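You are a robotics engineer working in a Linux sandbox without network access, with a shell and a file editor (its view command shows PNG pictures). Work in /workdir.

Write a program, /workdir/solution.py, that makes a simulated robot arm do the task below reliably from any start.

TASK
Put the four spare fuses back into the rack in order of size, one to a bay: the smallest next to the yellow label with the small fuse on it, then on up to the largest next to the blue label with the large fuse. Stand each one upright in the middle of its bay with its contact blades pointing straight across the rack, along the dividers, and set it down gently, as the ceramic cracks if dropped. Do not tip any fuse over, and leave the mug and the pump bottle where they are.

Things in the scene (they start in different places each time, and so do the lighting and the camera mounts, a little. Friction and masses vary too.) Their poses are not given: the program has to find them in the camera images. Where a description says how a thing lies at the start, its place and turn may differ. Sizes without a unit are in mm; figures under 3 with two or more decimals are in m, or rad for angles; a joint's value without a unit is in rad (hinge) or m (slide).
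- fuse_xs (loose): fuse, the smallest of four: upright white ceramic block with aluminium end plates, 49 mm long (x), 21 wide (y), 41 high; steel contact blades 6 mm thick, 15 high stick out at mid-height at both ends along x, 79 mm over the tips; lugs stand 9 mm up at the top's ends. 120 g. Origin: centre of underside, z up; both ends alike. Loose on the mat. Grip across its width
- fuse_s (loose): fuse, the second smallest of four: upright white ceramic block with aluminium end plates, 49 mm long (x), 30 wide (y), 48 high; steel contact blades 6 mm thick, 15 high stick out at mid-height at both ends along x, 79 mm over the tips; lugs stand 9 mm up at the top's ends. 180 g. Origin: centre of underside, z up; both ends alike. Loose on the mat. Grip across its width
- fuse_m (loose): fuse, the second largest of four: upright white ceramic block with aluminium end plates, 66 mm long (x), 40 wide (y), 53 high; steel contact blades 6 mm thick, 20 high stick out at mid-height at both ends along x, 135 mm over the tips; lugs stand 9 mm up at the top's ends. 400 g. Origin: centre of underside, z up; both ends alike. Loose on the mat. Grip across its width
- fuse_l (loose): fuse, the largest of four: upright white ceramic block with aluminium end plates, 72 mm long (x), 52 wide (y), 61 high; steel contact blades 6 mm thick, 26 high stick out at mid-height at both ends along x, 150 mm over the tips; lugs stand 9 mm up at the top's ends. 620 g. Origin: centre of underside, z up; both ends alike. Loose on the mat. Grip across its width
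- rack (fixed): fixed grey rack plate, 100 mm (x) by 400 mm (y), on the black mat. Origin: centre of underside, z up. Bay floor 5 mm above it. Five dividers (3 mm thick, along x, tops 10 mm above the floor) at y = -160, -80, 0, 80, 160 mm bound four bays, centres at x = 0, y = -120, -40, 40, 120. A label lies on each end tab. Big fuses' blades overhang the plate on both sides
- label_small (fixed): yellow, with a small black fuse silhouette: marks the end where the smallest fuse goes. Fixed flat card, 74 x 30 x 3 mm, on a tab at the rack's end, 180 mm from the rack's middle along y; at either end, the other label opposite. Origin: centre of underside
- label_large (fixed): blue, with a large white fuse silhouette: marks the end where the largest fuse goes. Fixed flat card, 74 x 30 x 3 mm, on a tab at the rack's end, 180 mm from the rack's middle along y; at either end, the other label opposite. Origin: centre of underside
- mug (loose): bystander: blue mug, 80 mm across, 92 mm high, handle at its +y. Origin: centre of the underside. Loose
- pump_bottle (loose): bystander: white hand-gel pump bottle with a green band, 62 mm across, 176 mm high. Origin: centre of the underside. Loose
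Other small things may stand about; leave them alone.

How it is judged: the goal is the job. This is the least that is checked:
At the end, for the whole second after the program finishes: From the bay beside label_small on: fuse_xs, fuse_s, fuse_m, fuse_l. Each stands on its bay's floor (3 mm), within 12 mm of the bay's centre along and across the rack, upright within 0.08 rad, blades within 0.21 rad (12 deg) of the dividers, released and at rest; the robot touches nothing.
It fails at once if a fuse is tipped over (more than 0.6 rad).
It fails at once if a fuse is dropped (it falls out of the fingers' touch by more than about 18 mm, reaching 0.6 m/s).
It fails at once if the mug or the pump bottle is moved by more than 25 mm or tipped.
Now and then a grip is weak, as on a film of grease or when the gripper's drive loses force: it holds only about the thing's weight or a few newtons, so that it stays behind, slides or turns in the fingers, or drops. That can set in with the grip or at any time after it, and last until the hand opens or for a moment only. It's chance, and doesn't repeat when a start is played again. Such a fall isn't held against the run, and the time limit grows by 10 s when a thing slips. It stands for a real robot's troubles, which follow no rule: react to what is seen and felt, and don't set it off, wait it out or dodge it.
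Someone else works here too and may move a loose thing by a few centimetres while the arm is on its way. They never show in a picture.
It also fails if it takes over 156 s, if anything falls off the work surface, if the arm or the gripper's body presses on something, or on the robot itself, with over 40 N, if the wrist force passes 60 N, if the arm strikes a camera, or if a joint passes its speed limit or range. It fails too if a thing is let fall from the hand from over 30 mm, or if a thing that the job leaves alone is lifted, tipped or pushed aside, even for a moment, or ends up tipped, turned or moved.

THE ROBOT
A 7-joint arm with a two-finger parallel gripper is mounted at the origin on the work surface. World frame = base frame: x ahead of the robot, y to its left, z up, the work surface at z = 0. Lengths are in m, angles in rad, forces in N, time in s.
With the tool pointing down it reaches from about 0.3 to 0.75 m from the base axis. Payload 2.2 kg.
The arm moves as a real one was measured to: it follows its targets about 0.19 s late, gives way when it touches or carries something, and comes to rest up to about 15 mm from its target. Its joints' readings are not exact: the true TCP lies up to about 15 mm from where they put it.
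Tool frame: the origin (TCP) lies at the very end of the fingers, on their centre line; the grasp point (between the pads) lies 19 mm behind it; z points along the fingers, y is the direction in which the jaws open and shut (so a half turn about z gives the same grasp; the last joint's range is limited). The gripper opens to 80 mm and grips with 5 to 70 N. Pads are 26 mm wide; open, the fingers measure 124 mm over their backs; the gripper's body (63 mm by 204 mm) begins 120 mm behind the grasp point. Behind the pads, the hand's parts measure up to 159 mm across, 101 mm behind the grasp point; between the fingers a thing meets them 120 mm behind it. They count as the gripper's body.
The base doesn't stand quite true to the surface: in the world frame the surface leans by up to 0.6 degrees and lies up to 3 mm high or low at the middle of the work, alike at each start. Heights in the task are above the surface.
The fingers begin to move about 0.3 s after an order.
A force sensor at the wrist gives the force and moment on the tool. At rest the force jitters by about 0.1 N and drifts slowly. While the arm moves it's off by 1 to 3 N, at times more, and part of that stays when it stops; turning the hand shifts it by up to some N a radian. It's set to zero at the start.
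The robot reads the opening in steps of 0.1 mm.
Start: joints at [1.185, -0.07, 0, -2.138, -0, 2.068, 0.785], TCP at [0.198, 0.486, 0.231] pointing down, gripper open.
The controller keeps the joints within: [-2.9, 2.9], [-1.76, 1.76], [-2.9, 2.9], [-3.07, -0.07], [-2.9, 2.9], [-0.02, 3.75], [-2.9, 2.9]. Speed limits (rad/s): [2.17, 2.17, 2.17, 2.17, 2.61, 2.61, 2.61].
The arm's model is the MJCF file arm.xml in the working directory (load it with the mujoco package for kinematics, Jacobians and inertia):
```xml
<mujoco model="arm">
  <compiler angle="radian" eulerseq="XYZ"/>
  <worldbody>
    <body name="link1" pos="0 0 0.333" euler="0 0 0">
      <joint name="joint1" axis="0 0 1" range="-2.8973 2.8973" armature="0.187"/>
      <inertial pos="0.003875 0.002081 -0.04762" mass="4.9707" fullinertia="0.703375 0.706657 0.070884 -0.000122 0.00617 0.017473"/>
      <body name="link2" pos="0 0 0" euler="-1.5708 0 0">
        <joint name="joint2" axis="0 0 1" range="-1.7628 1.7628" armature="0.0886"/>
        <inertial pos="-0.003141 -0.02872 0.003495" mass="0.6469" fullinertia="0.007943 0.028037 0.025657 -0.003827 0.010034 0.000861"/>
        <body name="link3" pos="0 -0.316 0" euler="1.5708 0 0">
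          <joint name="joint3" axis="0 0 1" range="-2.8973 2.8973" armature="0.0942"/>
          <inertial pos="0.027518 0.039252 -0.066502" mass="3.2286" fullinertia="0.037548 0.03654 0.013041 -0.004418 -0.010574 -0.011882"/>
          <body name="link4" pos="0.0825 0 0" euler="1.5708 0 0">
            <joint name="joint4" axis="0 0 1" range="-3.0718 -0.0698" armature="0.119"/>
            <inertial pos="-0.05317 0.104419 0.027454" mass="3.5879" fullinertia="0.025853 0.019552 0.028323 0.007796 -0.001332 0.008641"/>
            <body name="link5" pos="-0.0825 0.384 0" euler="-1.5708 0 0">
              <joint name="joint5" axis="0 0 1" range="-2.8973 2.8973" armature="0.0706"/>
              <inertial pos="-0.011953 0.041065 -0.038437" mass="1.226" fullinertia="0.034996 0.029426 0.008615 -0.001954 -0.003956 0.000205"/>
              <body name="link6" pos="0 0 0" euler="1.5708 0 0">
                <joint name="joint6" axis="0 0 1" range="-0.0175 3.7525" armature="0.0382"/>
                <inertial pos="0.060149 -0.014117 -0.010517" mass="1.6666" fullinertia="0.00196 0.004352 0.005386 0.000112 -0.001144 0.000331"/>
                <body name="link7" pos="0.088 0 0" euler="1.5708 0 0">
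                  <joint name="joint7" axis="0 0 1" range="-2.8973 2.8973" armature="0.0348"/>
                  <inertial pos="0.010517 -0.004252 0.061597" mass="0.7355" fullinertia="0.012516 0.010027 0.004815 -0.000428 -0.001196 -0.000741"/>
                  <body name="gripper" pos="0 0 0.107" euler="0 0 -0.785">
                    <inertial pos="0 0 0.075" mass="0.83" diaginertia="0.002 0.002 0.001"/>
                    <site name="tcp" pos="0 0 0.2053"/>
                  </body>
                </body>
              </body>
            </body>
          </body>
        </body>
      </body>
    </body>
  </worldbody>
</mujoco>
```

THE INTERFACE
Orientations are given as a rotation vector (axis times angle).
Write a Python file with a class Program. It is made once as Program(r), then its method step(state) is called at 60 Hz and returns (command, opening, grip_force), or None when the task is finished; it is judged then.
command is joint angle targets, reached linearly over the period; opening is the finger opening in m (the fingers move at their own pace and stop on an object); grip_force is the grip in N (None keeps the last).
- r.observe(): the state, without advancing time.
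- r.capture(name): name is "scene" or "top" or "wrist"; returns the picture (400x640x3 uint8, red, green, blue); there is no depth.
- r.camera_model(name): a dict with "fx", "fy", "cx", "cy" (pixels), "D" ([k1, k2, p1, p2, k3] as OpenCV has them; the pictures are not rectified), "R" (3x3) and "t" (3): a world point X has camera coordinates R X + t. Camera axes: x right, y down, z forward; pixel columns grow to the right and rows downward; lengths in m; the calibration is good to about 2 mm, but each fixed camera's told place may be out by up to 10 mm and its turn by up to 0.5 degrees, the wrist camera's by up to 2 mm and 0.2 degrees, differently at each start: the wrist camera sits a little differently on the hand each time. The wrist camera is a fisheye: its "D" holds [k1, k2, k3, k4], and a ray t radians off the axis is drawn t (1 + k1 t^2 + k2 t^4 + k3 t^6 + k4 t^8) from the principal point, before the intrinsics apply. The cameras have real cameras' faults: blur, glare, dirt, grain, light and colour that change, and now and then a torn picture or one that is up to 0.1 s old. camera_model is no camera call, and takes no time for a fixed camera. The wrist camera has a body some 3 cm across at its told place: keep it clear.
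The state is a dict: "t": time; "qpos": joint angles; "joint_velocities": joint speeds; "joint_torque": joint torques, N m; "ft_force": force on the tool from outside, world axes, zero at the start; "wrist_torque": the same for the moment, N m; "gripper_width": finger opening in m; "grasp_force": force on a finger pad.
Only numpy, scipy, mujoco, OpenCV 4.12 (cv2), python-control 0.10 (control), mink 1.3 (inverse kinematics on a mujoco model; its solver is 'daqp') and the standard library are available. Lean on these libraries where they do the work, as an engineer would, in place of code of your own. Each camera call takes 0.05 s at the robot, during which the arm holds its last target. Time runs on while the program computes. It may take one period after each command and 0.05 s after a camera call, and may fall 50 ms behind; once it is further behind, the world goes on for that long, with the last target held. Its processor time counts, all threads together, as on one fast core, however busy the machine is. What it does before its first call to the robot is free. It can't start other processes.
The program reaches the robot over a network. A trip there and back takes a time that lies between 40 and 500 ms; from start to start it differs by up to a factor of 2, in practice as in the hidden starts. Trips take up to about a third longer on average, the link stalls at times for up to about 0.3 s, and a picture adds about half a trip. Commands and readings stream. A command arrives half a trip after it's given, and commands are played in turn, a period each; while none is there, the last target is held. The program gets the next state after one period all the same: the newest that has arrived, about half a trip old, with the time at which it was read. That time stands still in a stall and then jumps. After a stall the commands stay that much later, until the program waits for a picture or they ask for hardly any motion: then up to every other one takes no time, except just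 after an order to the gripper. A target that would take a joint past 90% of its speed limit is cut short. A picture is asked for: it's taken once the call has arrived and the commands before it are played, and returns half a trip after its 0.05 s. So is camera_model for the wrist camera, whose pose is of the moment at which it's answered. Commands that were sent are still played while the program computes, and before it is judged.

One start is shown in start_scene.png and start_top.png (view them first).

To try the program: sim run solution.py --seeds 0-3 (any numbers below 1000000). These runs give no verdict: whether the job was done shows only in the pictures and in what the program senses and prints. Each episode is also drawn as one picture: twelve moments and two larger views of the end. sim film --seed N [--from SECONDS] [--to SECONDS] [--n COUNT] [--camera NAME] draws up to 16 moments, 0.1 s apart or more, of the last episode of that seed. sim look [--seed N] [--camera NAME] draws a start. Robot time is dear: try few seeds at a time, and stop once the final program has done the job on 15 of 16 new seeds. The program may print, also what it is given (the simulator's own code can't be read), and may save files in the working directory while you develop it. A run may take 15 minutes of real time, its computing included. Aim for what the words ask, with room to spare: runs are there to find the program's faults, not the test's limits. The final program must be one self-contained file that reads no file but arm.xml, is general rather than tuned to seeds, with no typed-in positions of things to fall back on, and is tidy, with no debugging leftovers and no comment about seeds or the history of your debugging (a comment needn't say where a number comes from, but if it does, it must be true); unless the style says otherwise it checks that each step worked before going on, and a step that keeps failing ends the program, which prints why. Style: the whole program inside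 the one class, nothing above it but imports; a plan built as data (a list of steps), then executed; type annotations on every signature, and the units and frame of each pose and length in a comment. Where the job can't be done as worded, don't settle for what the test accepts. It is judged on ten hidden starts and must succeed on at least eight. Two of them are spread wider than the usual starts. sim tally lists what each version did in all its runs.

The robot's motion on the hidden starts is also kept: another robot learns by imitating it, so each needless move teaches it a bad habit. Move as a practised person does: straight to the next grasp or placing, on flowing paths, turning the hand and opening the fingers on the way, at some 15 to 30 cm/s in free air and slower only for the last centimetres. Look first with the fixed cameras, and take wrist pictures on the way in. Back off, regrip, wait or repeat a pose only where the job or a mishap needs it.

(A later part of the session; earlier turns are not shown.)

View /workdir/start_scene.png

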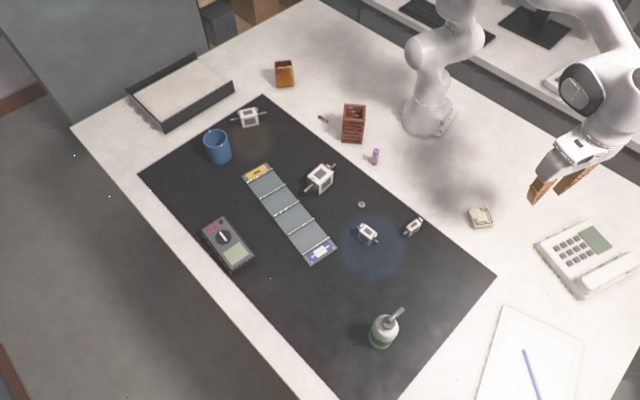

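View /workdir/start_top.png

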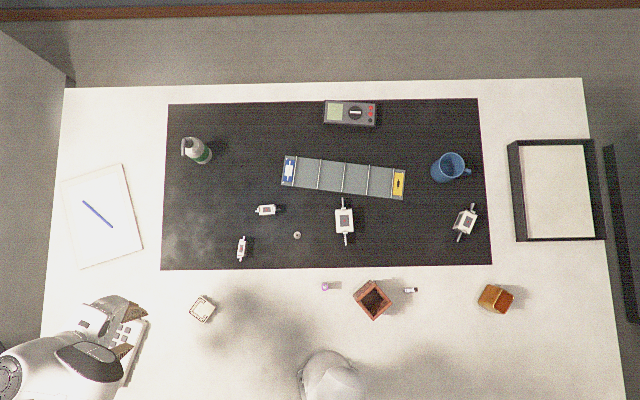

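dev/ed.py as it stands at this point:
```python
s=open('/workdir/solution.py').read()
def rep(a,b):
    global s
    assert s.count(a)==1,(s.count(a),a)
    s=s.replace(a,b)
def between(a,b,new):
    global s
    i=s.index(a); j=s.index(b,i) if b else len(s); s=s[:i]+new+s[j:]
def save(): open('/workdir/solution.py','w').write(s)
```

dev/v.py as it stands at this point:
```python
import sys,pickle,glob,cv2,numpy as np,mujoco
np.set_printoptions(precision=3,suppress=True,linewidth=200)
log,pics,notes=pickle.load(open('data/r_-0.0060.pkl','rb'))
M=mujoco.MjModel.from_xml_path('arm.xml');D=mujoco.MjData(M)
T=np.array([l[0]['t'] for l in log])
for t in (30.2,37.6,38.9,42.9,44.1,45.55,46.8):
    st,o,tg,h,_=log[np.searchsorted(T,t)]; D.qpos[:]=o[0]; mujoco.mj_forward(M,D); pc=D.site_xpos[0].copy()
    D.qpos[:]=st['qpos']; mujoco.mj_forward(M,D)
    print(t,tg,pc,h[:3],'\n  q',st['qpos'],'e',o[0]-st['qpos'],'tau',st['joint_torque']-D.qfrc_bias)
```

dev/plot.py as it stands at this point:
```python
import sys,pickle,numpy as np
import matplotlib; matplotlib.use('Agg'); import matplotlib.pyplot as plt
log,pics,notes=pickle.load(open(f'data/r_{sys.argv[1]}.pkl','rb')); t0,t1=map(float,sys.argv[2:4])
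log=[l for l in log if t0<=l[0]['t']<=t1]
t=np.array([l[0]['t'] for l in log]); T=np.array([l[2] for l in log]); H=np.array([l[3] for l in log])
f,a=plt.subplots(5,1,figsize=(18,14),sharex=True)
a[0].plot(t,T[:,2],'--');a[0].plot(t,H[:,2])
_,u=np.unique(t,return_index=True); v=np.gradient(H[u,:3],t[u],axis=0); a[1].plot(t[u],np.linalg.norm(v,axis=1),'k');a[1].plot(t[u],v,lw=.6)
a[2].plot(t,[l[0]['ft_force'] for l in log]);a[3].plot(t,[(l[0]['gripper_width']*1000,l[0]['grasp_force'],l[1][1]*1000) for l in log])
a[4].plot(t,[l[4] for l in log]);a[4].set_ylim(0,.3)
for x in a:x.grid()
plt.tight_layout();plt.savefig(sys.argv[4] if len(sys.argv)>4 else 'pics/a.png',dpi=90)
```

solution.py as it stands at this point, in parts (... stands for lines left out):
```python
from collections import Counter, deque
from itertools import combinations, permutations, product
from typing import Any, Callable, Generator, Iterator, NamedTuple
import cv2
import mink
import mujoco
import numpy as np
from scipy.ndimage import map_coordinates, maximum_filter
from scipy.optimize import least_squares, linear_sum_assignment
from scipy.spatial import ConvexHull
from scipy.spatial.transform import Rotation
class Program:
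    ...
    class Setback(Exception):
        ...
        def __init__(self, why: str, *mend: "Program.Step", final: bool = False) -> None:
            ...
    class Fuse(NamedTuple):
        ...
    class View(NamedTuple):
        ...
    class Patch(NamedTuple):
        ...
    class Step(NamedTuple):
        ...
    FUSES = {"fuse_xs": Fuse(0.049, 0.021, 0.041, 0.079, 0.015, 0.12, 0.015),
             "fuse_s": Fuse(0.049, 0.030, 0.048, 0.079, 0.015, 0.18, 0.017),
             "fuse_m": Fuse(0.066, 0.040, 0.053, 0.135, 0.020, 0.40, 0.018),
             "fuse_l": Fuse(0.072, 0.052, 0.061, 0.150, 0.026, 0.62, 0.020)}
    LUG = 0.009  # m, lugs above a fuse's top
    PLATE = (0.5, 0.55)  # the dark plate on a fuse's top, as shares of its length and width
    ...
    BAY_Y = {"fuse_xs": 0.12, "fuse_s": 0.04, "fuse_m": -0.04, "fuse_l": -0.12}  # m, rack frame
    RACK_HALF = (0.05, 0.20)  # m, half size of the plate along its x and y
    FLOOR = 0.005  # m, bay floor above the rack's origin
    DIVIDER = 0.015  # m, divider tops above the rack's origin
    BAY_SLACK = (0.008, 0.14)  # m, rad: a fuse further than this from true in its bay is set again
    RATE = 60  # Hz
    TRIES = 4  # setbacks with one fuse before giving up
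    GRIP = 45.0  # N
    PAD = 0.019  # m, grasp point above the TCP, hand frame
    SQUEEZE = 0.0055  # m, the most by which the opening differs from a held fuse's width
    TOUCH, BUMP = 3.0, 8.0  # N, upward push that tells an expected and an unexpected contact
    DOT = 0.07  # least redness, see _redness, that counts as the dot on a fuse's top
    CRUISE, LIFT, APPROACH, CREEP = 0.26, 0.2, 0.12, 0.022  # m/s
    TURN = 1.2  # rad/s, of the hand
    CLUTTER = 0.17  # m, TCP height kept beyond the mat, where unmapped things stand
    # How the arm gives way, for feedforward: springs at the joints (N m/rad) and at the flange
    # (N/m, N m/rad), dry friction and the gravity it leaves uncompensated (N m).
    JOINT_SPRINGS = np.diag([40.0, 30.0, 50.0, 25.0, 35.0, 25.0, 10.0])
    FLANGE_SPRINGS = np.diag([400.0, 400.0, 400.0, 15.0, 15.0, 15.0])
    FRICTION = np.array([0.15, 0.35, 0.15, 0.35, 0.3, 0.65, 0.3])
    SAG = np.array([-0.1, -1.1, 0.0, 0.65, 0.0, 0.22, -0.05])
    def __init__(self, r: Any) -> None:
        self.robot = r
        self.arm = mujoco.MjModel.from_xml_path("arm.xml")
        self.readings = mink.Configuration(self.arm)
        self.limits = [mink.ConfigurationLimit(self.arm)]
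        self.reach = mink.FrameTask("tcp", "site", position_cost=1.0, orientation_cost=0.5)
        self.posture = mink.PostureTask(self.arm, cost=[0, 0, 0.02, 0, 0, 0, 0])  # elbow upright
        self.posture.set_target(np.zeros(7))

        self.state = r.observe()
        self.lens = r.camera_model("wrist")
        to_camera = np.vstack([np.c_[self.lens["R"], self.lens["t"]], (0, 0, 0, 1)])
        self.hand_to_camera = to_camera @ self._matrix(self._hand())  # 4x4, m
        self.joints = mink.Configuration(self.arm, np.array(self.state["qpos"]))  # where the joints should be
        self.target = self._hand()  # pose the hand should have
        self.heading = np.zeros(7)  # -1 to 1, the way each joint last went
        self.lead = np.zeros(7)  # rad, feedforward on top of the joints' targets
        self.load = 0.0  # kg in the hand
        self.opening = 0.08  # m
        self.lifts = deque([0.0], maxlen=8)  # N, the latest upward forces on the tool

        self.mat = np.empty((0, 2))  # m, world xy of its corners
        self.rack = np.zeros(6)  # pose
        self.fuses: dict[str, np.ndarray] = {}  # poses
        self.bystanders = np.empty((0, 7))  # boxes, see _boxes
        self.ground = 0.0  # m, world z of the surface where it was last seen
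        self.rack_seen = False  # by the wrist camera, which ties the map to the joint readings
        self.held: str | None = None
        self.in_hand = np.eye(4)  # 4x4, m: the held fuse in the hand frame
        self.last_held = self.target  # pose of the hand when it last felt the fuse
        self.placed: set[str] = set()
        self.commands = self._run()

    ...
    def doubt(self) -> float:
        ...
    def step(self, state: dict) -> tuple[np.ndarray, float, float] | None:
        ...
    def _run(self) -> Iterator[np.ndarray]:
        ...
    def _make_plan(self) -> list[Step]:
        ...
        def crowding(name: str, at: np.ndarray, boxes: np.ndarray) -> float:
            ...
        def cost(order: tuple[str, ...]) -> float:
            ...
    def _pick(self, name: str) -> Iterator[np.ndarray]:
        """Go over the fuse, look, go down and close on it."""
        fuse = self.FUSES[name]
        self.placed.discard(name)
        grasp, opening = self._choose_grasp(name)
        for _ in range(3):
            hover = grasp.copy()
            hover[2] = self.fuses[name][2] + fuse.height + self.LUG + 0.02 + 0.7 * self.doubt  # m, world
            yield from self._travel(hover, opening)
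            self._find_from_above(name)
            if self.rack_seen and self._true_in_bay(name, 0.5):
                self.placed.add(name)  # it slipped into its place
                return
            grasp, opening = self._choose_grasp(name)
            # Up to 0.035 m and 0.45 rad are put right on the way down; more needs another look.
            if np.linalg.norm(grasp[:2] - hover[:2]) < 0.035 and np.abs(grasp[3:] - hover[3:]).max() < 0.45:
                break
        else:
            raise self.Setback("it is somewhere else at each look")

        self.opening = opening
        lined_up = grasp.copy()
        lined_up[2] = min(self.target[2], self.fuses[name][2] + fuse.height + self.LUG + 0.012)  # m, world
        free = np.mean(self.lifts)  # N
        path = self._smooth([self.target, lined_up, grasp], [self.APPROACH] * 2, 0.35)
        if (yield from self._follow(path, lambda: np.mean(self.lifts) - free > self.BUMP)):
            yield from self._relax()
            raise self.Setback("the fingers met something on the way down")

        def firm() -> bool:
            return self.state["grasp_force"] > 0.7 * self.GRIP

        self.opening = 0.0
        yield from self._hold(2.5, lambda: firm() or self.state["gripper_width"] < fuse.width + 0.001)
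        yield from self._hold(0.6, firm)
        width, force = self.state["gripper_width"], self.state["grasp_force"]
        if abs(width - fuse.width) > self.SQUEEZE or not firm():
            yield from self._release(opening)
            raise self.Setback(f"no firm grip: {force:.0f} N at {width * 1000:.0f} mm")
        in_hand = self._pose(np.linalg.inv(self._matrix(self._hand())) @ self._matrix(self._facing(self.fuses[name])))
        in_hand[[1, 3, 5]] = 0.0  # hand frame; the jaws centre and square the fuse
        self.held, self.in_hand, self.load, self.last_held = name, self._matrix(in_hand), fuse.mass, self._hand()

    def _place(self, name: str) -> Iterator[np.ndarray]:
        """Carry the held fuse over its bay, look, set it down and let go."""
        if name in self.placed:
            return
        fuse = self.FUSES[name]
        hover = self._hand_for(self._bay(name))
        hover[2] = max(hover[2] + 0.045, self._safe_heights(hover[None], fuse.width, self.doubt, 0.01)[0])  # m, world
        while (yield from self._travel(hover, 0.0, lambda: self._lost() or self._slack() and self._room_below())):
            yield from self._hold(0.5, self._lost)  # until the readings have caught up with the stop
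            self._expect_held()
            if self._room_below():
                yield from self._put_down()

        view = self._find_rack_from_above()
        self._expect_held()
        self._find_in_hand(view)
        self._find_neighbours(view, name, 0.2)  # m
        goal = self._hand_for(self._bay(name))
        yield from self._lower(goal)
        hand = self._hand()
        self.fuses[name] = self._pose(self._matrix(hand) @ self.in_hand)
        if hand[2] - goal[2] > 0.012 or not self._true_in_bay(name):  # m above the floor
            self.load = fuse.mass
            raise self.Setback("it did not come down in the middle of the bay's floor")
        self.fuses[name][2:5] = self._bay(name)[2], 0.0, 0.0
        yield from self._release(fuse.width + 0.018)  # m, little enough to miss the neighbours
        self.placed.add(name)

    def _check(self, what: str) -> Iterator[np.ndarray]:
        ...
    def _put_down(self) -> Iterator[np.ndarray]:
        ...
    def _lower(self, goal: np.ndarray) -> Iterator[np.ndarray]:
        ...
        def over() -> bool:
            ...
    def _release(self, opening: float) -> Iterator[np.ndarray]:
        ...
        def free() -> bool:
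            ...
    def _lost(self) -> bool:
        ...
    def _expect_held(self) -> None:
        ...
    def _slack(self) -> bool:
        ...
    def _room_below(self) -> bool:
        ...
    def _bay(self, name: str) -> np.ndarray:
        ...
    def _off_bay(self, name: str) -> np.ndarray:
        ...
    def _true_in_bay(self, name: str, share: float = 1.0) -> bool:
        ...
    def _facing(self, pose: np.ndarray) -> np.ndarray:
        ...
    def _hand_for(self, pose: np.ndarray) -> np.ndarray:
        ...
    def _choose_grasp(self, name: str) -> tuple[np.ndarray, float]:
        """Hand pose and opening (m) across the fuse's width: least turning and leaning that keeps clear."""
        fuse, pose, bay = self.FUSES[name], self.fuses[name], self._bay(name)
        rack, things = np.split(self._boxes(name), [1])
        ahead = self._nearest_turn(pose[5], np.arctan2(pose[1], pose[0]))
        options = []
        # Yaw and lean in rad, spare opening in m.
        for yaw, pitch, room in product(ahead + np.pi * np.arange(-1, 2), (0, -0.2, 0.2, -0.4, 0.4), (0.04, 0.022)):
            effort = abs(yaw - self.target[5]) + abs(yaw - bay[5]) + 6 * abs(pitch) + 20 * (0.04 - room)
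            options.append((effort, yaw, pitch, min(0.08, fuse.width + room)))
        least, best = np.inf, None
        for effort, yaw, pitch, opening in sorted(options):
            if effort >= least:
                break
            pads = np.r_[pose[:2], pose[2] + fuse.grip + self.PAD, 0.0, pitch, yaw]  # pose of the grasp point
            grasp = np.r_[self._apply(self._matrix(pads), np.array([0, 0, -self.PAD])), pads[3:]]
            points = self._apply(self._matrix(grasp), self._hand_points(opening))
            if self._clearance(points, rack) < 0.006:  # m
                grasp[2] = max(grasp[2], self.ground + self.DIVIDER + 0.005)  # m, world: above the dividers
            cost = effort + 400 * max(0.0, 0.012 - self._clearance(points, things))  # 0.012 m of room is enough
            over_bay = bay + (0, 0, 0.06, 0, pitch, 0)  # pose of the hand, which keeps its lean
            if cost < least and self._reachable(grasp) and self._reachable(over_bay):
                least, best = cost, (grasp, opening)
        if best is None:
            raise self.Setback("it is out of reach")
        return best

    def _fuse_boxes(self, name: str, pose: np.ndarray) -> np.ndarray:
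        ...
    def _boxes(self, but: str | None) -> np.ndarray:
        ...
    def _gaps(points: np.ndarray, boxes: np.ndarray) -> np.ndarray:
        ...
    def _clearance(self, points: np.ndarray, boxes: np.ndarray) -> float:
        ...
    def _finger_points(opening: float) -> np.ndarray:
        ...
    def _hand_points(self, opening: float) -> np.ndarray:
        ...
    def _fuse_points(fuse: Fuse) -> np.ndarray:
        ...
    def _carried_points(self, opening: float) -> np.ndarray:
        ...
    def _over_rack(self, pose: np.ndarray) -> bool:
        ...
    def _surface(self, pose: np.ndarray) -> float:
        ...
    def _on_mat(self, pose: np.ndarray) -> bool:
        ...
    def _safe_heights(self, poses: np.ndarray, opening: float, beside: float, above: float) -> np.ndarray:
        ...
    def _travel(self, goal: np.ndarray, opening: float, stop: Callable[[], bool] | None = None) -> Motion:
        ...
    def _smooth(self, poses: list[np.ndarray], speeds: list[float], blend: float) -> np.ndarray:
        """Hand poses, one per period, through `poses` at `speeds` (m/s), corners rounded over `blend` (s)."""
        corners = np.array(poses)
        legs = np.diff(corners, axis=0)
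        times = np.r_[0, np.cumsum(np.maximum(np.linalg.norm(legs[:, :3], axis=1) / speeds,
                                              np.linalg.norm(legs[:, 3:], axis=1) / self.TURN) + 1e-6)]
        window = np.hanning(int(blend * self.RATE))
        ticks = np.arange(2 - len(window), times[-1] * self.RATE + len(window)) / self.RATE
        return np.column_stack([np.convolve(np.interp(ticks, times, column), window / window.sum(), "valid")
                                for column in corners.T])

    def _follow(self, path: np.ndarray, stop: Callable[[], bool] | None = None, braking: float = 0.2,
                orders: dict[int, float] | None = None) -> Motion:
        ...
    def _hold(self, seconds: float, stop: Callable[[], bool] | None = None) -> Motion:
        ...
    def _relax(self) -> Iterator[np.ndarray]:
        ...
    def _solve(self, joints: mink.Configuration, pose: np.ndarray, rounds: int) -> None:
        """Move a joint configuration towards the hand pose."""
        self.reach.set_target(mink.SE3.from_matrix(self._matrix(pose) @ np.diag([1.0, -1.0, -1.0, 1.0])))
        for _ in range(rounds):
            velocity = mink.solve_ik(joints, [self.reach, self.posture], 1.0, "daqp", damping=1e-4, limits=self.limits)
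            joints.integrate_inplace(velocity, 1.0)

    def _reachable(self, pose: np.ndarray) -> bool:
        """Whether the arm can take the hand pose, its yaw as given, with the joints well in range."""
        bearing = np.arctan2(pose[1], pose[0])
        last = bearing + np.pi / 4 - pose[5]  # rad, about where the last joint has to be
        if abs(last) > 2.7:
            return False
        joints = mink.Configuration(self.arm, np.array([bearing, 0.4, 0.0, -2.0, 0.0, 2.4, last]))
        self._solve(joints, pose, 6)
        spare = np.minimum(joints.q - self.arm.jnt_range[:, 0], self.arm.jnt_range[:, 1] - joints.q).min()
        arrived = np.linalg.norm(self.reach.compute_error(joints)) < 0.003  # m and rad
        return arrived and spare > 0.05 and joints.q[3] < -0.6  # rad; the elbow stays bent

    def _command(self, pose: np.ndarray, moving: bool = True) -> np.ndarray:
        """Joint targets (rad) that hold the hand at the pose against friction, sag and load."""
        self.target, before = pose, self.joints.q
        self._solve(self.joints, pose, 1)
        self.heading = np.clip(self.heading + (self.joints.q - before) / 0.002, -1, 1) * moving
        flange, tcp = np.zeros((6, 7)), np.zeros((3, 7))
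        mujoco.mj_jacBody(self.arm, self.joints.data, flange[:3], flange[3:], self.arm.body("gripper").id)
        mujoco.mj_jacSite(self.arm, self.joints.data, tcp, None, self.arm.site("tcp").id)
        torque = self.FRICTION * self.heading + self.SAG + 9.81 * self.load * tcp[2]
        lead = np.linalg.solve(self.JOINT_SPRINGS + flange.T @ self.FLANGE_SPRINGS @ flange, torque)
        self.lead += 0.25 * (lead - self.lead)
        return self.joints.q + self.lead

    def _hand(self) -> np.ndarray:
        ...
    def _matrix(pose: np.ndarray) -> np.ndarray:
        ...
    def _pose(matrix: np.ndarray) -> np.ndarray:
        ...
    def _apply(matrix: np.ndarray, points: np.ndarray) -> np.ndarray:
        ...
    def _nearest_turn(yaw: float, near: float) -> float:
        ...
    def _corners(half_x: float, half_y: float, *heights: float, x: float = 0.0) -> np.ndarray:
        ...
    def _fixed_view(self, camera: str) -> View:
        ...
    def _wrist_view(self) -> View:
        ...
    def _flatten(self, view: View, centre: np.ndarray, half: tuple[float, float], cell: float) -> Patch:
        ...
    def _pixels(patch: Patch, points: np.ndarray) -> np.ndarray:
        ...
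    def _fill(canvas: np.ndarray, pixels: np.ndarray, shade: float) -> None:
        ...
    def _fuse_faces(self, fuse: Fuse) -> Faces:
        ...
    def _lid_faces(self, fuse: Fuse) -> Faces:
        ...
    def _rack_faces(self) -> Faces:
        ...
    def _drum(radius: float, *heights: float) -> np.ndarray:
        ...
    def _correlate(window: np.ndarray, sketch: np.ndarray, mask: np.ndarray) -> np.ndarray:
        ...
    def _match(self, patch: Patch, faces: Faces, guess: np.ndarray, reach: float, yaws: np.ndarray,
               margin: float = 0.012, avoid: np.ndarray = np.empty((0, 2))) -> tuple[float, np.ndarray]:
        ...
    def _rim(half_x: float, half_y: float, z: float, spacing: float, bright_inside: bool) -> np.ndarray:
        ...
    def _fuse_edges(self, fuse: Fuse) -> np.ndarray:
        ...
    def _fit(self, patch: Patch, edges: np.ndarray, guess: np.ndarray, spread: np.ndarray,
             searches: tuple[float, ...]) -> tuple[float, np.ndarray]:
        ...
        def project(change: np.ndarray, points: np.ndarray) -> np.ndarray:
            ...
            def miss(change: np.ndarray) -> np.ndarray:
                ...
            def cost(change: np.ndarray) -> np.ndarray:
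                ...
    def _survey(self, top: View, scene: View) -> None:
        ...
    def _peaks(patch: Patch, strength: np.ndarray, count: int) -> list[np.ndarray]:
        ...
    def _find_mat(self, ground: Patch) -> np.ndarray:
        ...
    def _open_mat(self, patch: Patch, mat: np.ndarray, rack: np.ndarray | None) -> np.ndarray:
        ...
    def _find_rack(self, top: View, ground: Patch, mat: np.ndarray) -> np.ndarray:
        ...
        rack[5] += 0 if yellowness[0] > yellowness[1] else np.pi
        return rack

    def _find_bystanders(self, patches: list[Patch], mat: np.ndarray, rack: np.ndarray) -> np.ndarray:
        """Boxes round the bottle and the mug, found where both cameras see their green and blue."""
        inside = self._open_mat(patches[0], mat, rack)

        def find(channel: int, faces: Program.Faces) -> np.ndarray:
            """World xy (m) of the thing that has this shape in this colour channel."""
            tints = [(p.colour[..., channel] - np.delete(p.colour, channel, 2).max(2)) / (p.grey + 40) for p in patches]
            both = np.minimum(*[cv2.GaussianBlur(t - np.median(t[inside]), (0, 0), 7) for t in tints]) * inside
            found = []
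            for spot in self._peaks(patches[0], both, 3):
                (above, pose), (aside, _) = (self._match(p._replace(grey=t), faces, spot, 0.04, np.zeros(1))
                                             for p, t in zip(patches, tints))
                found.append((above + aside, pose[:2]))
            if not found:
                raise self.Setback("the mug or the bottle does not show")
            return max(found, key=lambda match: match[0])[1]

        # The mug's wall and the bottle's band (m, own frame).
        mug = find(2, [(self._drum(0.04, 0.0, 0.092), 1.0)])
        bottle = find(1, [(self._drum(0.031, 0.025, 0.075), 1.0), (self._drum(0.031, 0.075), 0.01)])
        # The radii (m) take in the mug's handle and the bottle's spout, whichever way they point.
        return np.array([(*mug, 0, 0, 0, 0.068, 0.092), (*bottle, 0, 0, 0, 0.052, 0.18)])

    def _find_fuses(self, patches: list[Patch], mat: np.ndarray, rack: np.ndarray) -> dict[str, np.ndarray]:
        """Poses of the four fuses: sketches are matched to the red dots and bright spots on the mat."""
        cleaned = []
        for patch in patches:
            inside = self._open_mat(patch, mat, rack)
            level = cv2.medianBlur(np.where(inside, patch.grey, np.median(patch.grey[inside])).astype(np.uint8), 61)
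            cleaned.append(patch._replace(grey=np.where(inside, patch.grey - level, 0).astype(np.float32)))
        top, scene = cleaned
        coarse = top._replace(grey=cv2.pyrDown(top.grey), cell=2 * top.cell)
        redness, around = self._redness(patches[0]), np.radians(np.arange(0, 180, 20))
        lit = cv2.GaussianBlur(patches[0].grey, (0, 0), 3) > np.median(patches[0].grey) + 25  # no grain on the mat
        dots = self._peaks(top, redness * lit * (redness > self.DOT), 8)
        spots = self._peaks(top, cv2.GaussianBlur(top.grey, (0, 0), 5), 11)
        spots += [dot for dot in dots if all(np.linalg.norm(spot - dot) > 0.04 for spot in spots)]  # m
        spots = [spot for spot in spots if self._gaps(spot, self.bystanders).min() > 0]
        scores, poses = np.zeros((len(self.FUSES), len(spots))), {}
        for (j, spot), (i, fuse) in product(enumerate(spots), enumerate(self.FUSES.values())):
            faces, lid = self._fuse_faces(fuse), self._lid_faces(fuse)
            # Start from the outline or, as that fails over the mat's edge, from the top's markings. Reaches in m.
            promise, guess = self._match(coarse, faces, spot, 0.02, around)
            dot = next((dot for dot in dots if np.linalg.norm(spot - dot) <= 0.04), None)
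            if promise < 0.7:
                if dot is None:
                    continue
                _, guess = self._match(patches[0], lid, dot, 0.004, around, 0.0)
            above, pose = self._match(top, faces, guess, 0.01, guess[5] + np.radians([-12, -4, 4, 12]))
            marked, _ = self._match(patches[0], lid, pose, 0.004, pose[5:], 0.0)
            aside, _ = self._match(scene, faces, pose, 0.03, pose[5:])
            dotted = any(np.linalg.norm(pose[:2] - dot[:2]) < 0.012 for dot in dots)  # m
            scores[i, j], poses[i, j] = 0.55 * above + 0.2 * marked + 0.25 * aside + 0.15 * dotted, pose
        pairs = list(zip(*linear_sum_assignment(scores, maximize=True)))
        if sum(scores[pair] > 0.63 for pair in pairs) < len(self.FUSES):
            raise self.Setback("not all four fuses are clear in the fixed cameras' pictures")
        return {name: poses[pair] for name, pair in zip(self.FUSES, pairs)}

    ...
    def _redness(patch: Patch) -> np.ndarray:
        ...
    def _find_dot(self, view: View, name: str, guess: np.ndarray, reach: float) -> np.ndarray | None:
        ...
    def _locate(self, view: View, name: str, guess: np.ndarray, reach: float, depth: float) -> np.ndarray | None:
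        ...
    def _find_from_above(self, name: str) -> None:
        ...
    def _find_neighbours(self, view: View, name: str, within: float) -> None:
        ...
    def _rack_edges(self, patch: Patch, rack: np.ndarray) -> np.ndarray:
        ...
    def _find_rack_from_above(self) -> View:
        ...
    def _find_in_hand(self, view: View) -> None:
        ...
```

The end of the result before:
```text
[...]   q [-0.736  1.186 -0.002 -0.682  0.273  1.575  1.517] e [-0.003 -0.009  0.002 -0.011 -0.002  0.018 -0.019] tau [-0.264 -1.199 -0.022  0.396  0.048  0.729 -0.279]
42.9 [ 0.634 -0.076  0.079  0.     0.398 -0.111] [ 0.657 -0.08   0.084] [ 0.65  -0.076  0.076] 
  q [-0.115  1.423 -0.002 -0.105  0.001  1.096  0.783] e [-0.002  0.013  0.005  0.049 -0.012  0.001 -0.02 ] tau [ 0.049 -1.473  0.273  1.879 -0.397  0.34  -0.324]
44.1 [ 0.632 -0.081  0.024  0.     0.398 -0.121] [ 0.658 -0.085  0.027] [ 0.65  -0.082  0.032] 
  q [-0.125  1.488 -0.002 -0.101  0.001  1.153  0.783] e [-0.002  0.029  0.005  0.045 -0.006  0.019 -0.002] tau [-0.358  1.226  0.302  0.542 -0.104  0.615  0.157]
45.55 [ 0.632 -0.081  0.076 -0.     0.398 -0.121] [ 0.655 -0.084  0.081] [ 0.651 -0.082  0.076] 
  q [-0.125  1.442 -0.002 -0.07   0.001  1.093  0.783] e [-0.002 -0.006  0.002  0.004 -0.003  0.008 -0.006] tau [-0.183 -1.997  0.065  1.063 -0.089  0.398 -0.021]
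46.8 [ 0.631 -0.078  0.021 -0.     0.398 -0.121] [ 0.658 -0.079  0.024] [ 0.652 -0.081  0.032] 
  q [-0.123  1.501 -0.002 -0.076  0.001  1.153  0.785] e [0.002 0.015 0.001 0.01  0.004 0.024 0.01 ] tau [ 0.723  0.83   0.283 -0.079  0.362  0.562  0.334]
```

```bash
cd /workdir; cat > dev/e6.py <<'E'
from ed import *
rep('''        self.readings = mink.Configuration(self.arm)
''','''        self.arm.jnt_range[3, 1] = -0.62  # rad; the elbow must not pass through straight
        self.readings = mink.Configuration(mujoco.MjModel.from_xml_path("arm.xml"))
''')
rep("orientation_cost=0.5","orientation_cost=0.15")
rep("    TURN = 1.2  # rad/s, of the hand\n","    TURN = np.array([0.5, 0.5, 1.2])  # rad/s, of the hand's roll, pitch and yaw\n")
rep("np.linalg.norm(legs[:, 3:], axis=1) / self.TURN)","np.linalg.norm(legs[:, 3:] / self.TURN, axis=1))")
rep('''            # Up to 0.035 m and 0.45 rad are put right on the way down; more needs another look.
            if np.linalg.norm(grasp[:2] - hover[:2]) < 0.035 and np.abs(grasp[3:] - hover[3:]).max() < 0.45:
''','''            # Up to 0.035 m and 0.45 rad of yaw are put right on the way down; more needs another look.
            if np.linalg.norm((grasp - hover)[:2]) < 0.035 and abs(grasp[5] - hover[5]) < 0.45 and grasp[4] == hover[4]:
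''')
rep('''            effort = abs(yaw - self.target[5]) + abs(yaw - bay[5]) + 6 * abs(pitch) + 20 * (0.04 - room)
''','''            effort = (abs(yaw - self.target[5]) + abs(yaw - bay[5]) + 3 * abs(pitch - self.target[4]) + 7 * abs(pitch)
                      + 20 * (0.04 - room))
''')
between("            over_bay = bay +","        if best is None:",'''            if cost < least:  # the hand keeps its lean all the way; heights in m
                route = (grasp, grasp + (0, 0, 0.1, 0, 0, 0), bay + (0, 0, 0.12, 0, pitch, 0))
                cost += max(self._strain(stop) for stop in route)
            if cost < least:
                least, best = cost, (grasp, opening)
''')
between("    def _reachable(","    def _command(",'''    def _strain(self, pose: np.ndarray) -> float:
        """Cost of the hand pose, its yaw as given: nought within easy reach, infinite well beyond it."""
        bearing = np.arctan2(pose[1], pose[0])
        last = bearing + np.pi / 4 - pose[5]  # rad, about where the last joint has to be
        joints = mink.Configuration(self.arm, np.array([bearing, 0.5, 0.0, -1.8, 0.0, 2.3, np.clip(last, -2.8, 2.8)]))
        self._solve(joints, pose, 6)
        short = np.linalg.norm(self.reach.compute_error(joints))  # m and rad
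        if short > 0.1 or abs(last) > 2.75 or abs(joints.q[6]) > 2.75:  # rad
            return np.inf
        return 100 * short + 8 * max(0.0, joints.q[3] + 0.85, -2.9 - joints.q[3])  # rad, elbow stretched or folded

''')
rep('''        goal = self._hand_for(self._bay(name))
        yield from self._lower(goal)
        hand = self._hand()
''','''        goal = self._hand_for(self._bay(name))
        goal[:2] -= self.miss
        yield from self._lower(goal)
        hand = self._hand()
''')
rep('''            self.load = fuse.mass
            raise self.Setback("it did not''','''            self.load, self.miss = fuse.mass, hand[:2] - goal[:2]
            raise self.Setback("it did not''')
rep('''self._matrix(in_hand), fuse.mass, self._hand()
''','''self._matrix(in_hand), fuse.mass, self._hand()
        self.miss = np.zeros(2)
''')
rep("        self.placed: set","        self.miss = np.zeros(2)  # m, world xy: how far off the hand came down when setting this fuse failed\n        self.placed: set")
# mug handle
rep('''        def find(channel: int, faces: Program.Faces) -> np.ndarray:
            """World xy (m) of the thing that has this shape in this colour channel."""
''','''        def find(channel: int, faces: Program.Faces, yaws: np.ndarray) -> np.ndarray:
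            """Pose of the thing that has this shape in this colour channel, at one of the yaws (rad)."""
''')
between("            found = []\n","    def _find_fuses",'''            tinted = [patch._replace(grey=tint) for patch, tint in zip(patches, tints)]

            def best(guesses: list[np.ndarray]) -> np.ndarray:
                matches = [[self._match(patch, faces, guess, 0.04, guess[5:]) for patch in tinted] for guess in guesses]
                return max(matches, key=lambda match: match[0][0] + match[1][0])[0][1]

            spots = self._peaks(patches[0], both, 3)
            if not spots:
                raise self.Setback("the mug or the bottle does not show")
            place = best(spots)
            return best([np.r_[place[:5], yaw] for yaw in yaws])

        # The mug's handle and wall, and the bottle's band (m, own frame).
        mug = find(2, [(self._corners(0.015, 0.005, 0.03, 0.075, x=0.053), 1.0), (self._drum(0.04, 0.0, 0.092), 1.0)],
                   np.radians(np.arange(0, 360, 20)))
        bottle = find(1, [(self._drum(0.031, 0.025, 0.075), 1.0), (self._drum(0.031, 0.075), 0.01)], np.zeros(1))
        handle = self._apply(self._matrix(mug), np.array([0.05, 0.0, 0.0]))  # m, world
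        # Sizes in m. The bottle's radius takes in its spout, whichever way that points.
        return np.array([(*mug[:2], 0, 0, 0, 0.042, 0.092), (*bottle[:2], 0, 0, 0, 0.052, 0.18),
                         (*handle[:2], 0, 0, 0, 0.022, 0.085)])

''')
save()
E
(cd dev; python e6.py); awk 'length>120{print FNR": "$0}' solution.py; cat > dev/v.py <<'E'
import sys,pickle,glob,cv2,numpy as np,time
sys.path[:0]=['.']
from solution import Program as P
cv2.setNumThreads(1); np.set_printoptions(precision=2,suppress=True,linewidth=200)
F=sorted(glob.glob('data/p0_*')); d0=pickle.load(open(F[0],'rb'))
class R:
    def observe(s): return d0['state']
    def camera_model(s,n): return d0['wrist_m']
S=[[P.View(d[n][0],d[n+'_m'],False) for n in ('top','scene')] for d in (pickle.load(open(f,'rb')) for f in F)]
S+=[[P.View(*v) for v,c in pickle.load(open(f,'rb'))[1][:2]] for f in glob.glob('data/r_*.pkl')]
ims=[];maps=[]
for i,V in enumerate(S):
    s=P(R()); s._survey(*V); b=s.bystanders; maps.append((s.mat,s.rack,s.fuses,b))
    p=s._flatten(V[0],np.r_[b[0,:2],.07],(.11,.11),.0009); im=p.colour.astype(np.uint8)
    for k in (0,2): cv2.polylines(im,[np.round(s._pixels(p,s._drum(b[k,5],.07)+[*b[k,:2],0])).astype(np.int32)],True,(255,0,0))
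    ims.append(im); print(i,b[1,:2],[(st.name[5:],*[float(round(x,2)) for x in (lambda g:(g[0][4],g[0][5]))(s._choose_grasp(st.name))]) for st in s._make_plan() if st.action=='pick'])
pickle.dump(maps,open('data/maps.pkl','wb'))
while len(ims)%6: ims.append(ims[0]*0)
cv2.imwrite('pics/a.png',np.vstack([np.hstack(ims[i:i+6]) for i in range(0,len(ims),6)])[...,::-1])
for pitch in (0,-.4,.4):
  for z in (.02,.14): print(pitch,z,np.array([s._strain(np.array([r,0,z,0,pitch,0])) for r in np.arange(.28,.86,.04)]))
E
OMP_NUM_THREADS=1 python dev/v.py
```

View /workdir/pics/a.png

```text
0 [0.64 0.46] [('s', 0.0, 0.07), ('xs', 0.0, 1.47), ('m', 0.2, 1.95), ('l', 0.0, 1.68)]
1 [0.7  0.41] [('l', 0.0, 0.63), ('s', 0.0, 0.28), ('m', 0.0, -0.77), ('xs', 0.0, -0.98)]
2 [0.65 0.45] [('xs', 0.0, 1.82), ('m', 0.0, 1.68), ('l', 0.0, -0.07), ('s', 0.0, -0.77)]
3 [0.69 0.45] [('s', 0.0, 1.68), ('l', 0.0, 0.42), ('xs', 0.0, -0.07), ('m', -0.2, 1.47)]
4 [0.64 0.4 ] [('l', 0.0, 1.82), ('xs', 0.0, 0.14), ('m', -0.4, -0.77), ('s', 0.0, -0.77)]
5 [0.62 0.4 ] [('s', 0.0, 0.63), ('l', 0.0, -0.42), ('xs', 0.0, -0.77), ('m', 0.0, -0.21)]
6 [0.67 0.45] [('m', 0.0, -0.21), ('xs', 0.0, 0.77), ('s', 0.0, 0.77), ('l', 0.0, 0.98)]
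7 [0.7  0.43] [('l', 0.0, 2.02), ('s', 0.0, 0.42), ('xs', 0.0, -0.42), ('m', 0.0, 0.49)]
8 [0.63 0.4 ] [('l', 0.0, -0.63), ('xs', 0.0, 1.33), ('s', 0.0, 1.47), ('m', 0.0, 1.12)]
9 [0.66 0.45] [('l', 0.0, -0.63), ('xs', 0.0, 1.12), ('m', 0.0, 1.26), ('s', 0.0, 0.63)]
10 [0.68 0.39] [('m', 0.0, 1.82), ('xs', 0.0, 0.28), ('s', 0.0, -0.42), ('l', 0.0, 1.33)]
11 [0.65 0.4 ] [('l', 0.0, 0.98), ('m', 0.0, -0.21), ('xs', 0.0, 1.82), ('s', 0.0, -0.42)]
12 [0.6  0.46] [('m', 0.0, 0.28), ('xs', 0.0, 0.14), ('l', 0.0, -0.56), ('s', 0.0, -0.84)]
13 [0.62 0.43] [('l', 0.0, 0.49), ('s', 0.0, 1.12), ('m', 0.0, 1.82), ('xs', 0.0, 1.68)]
14 [0.65 0.4 ] [('xs', 0.0, 0.98), ('s', 0.0, 0.42), ('l', 0.0, -0.49), ('m', 0.0, -0.77)]
15 [0.63 0.41] [('l', 0.0, -0.63), ('xs', 0.0, 2.02), ('s', 0.0, 1.12), ('m', 0.0, 0.63)]
16 [0.64 0.46] [('m', 0.0, 0.77), ('s', 0.0, 1.82), ('l', 0.0, 0.07), ('xs', 0.0, -0.98)]
17 [0.66 0.42] [('xs', 0.0, -0.77), ('s', 0.0, 0.98), ('m', 0.0, 0.49), ('l', 0.0, 1.47)]
18 [0.66 0.42] [('xs', 0.0, 1.68), ('s', 0.0, -0.49), ('l', 0.0, 0.63), ('m', 0.0, 2.02)]
19 [0.7  0.47] [('xs', 0.0, 0.07), ('s', 0.0, 0.63), ('l', 0.0, -0.28), ('m', -0.4, 1.47)]
20 [0.69 0.43] [('xs', 0.0, 0.28), ('m', 0.0, -0.42), ('l', 0.0, 2.02), ('s', 0.0, -0.07)]
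21 [0.62 0.41] [('xs', 0.0, 0.07), ('l', 0.0, 1.47), ('m', 0.0, 0.77), ('s', 0.0, 1.68)]
0 0.02 [ 3.76  0.62  0.    0.    0.    0.    0.    0.    0.    0.    0.    0.    0.    0.77 10.96]
0 0.14 [0.76 0.   0.   0.   0.   0.   0.   0.   0.   0.   0.   0.   0.   3.03  inf]
-0.4 0.02 [ inf  inf  inf 1.25 0.31 0.   0.   0.   0.   0.   0.   0.   0.   0.   0.  ]
-0.4 0.14 [ inf  inf 9.87 1.25 0.3  0.   0.   0.   0.   0.   0.   0.   0.   0.   0.  ]
0.4 0.02 [0.  0.  0.  0.  0.  0.  0.  0.  0.  0.  2.7 inf inf inf inf]
0.4 0.14 [0.   0.   0.   0.   0.   0.   0.   0.   0.   0.   5.69  inf  inf  inf  inf]
```

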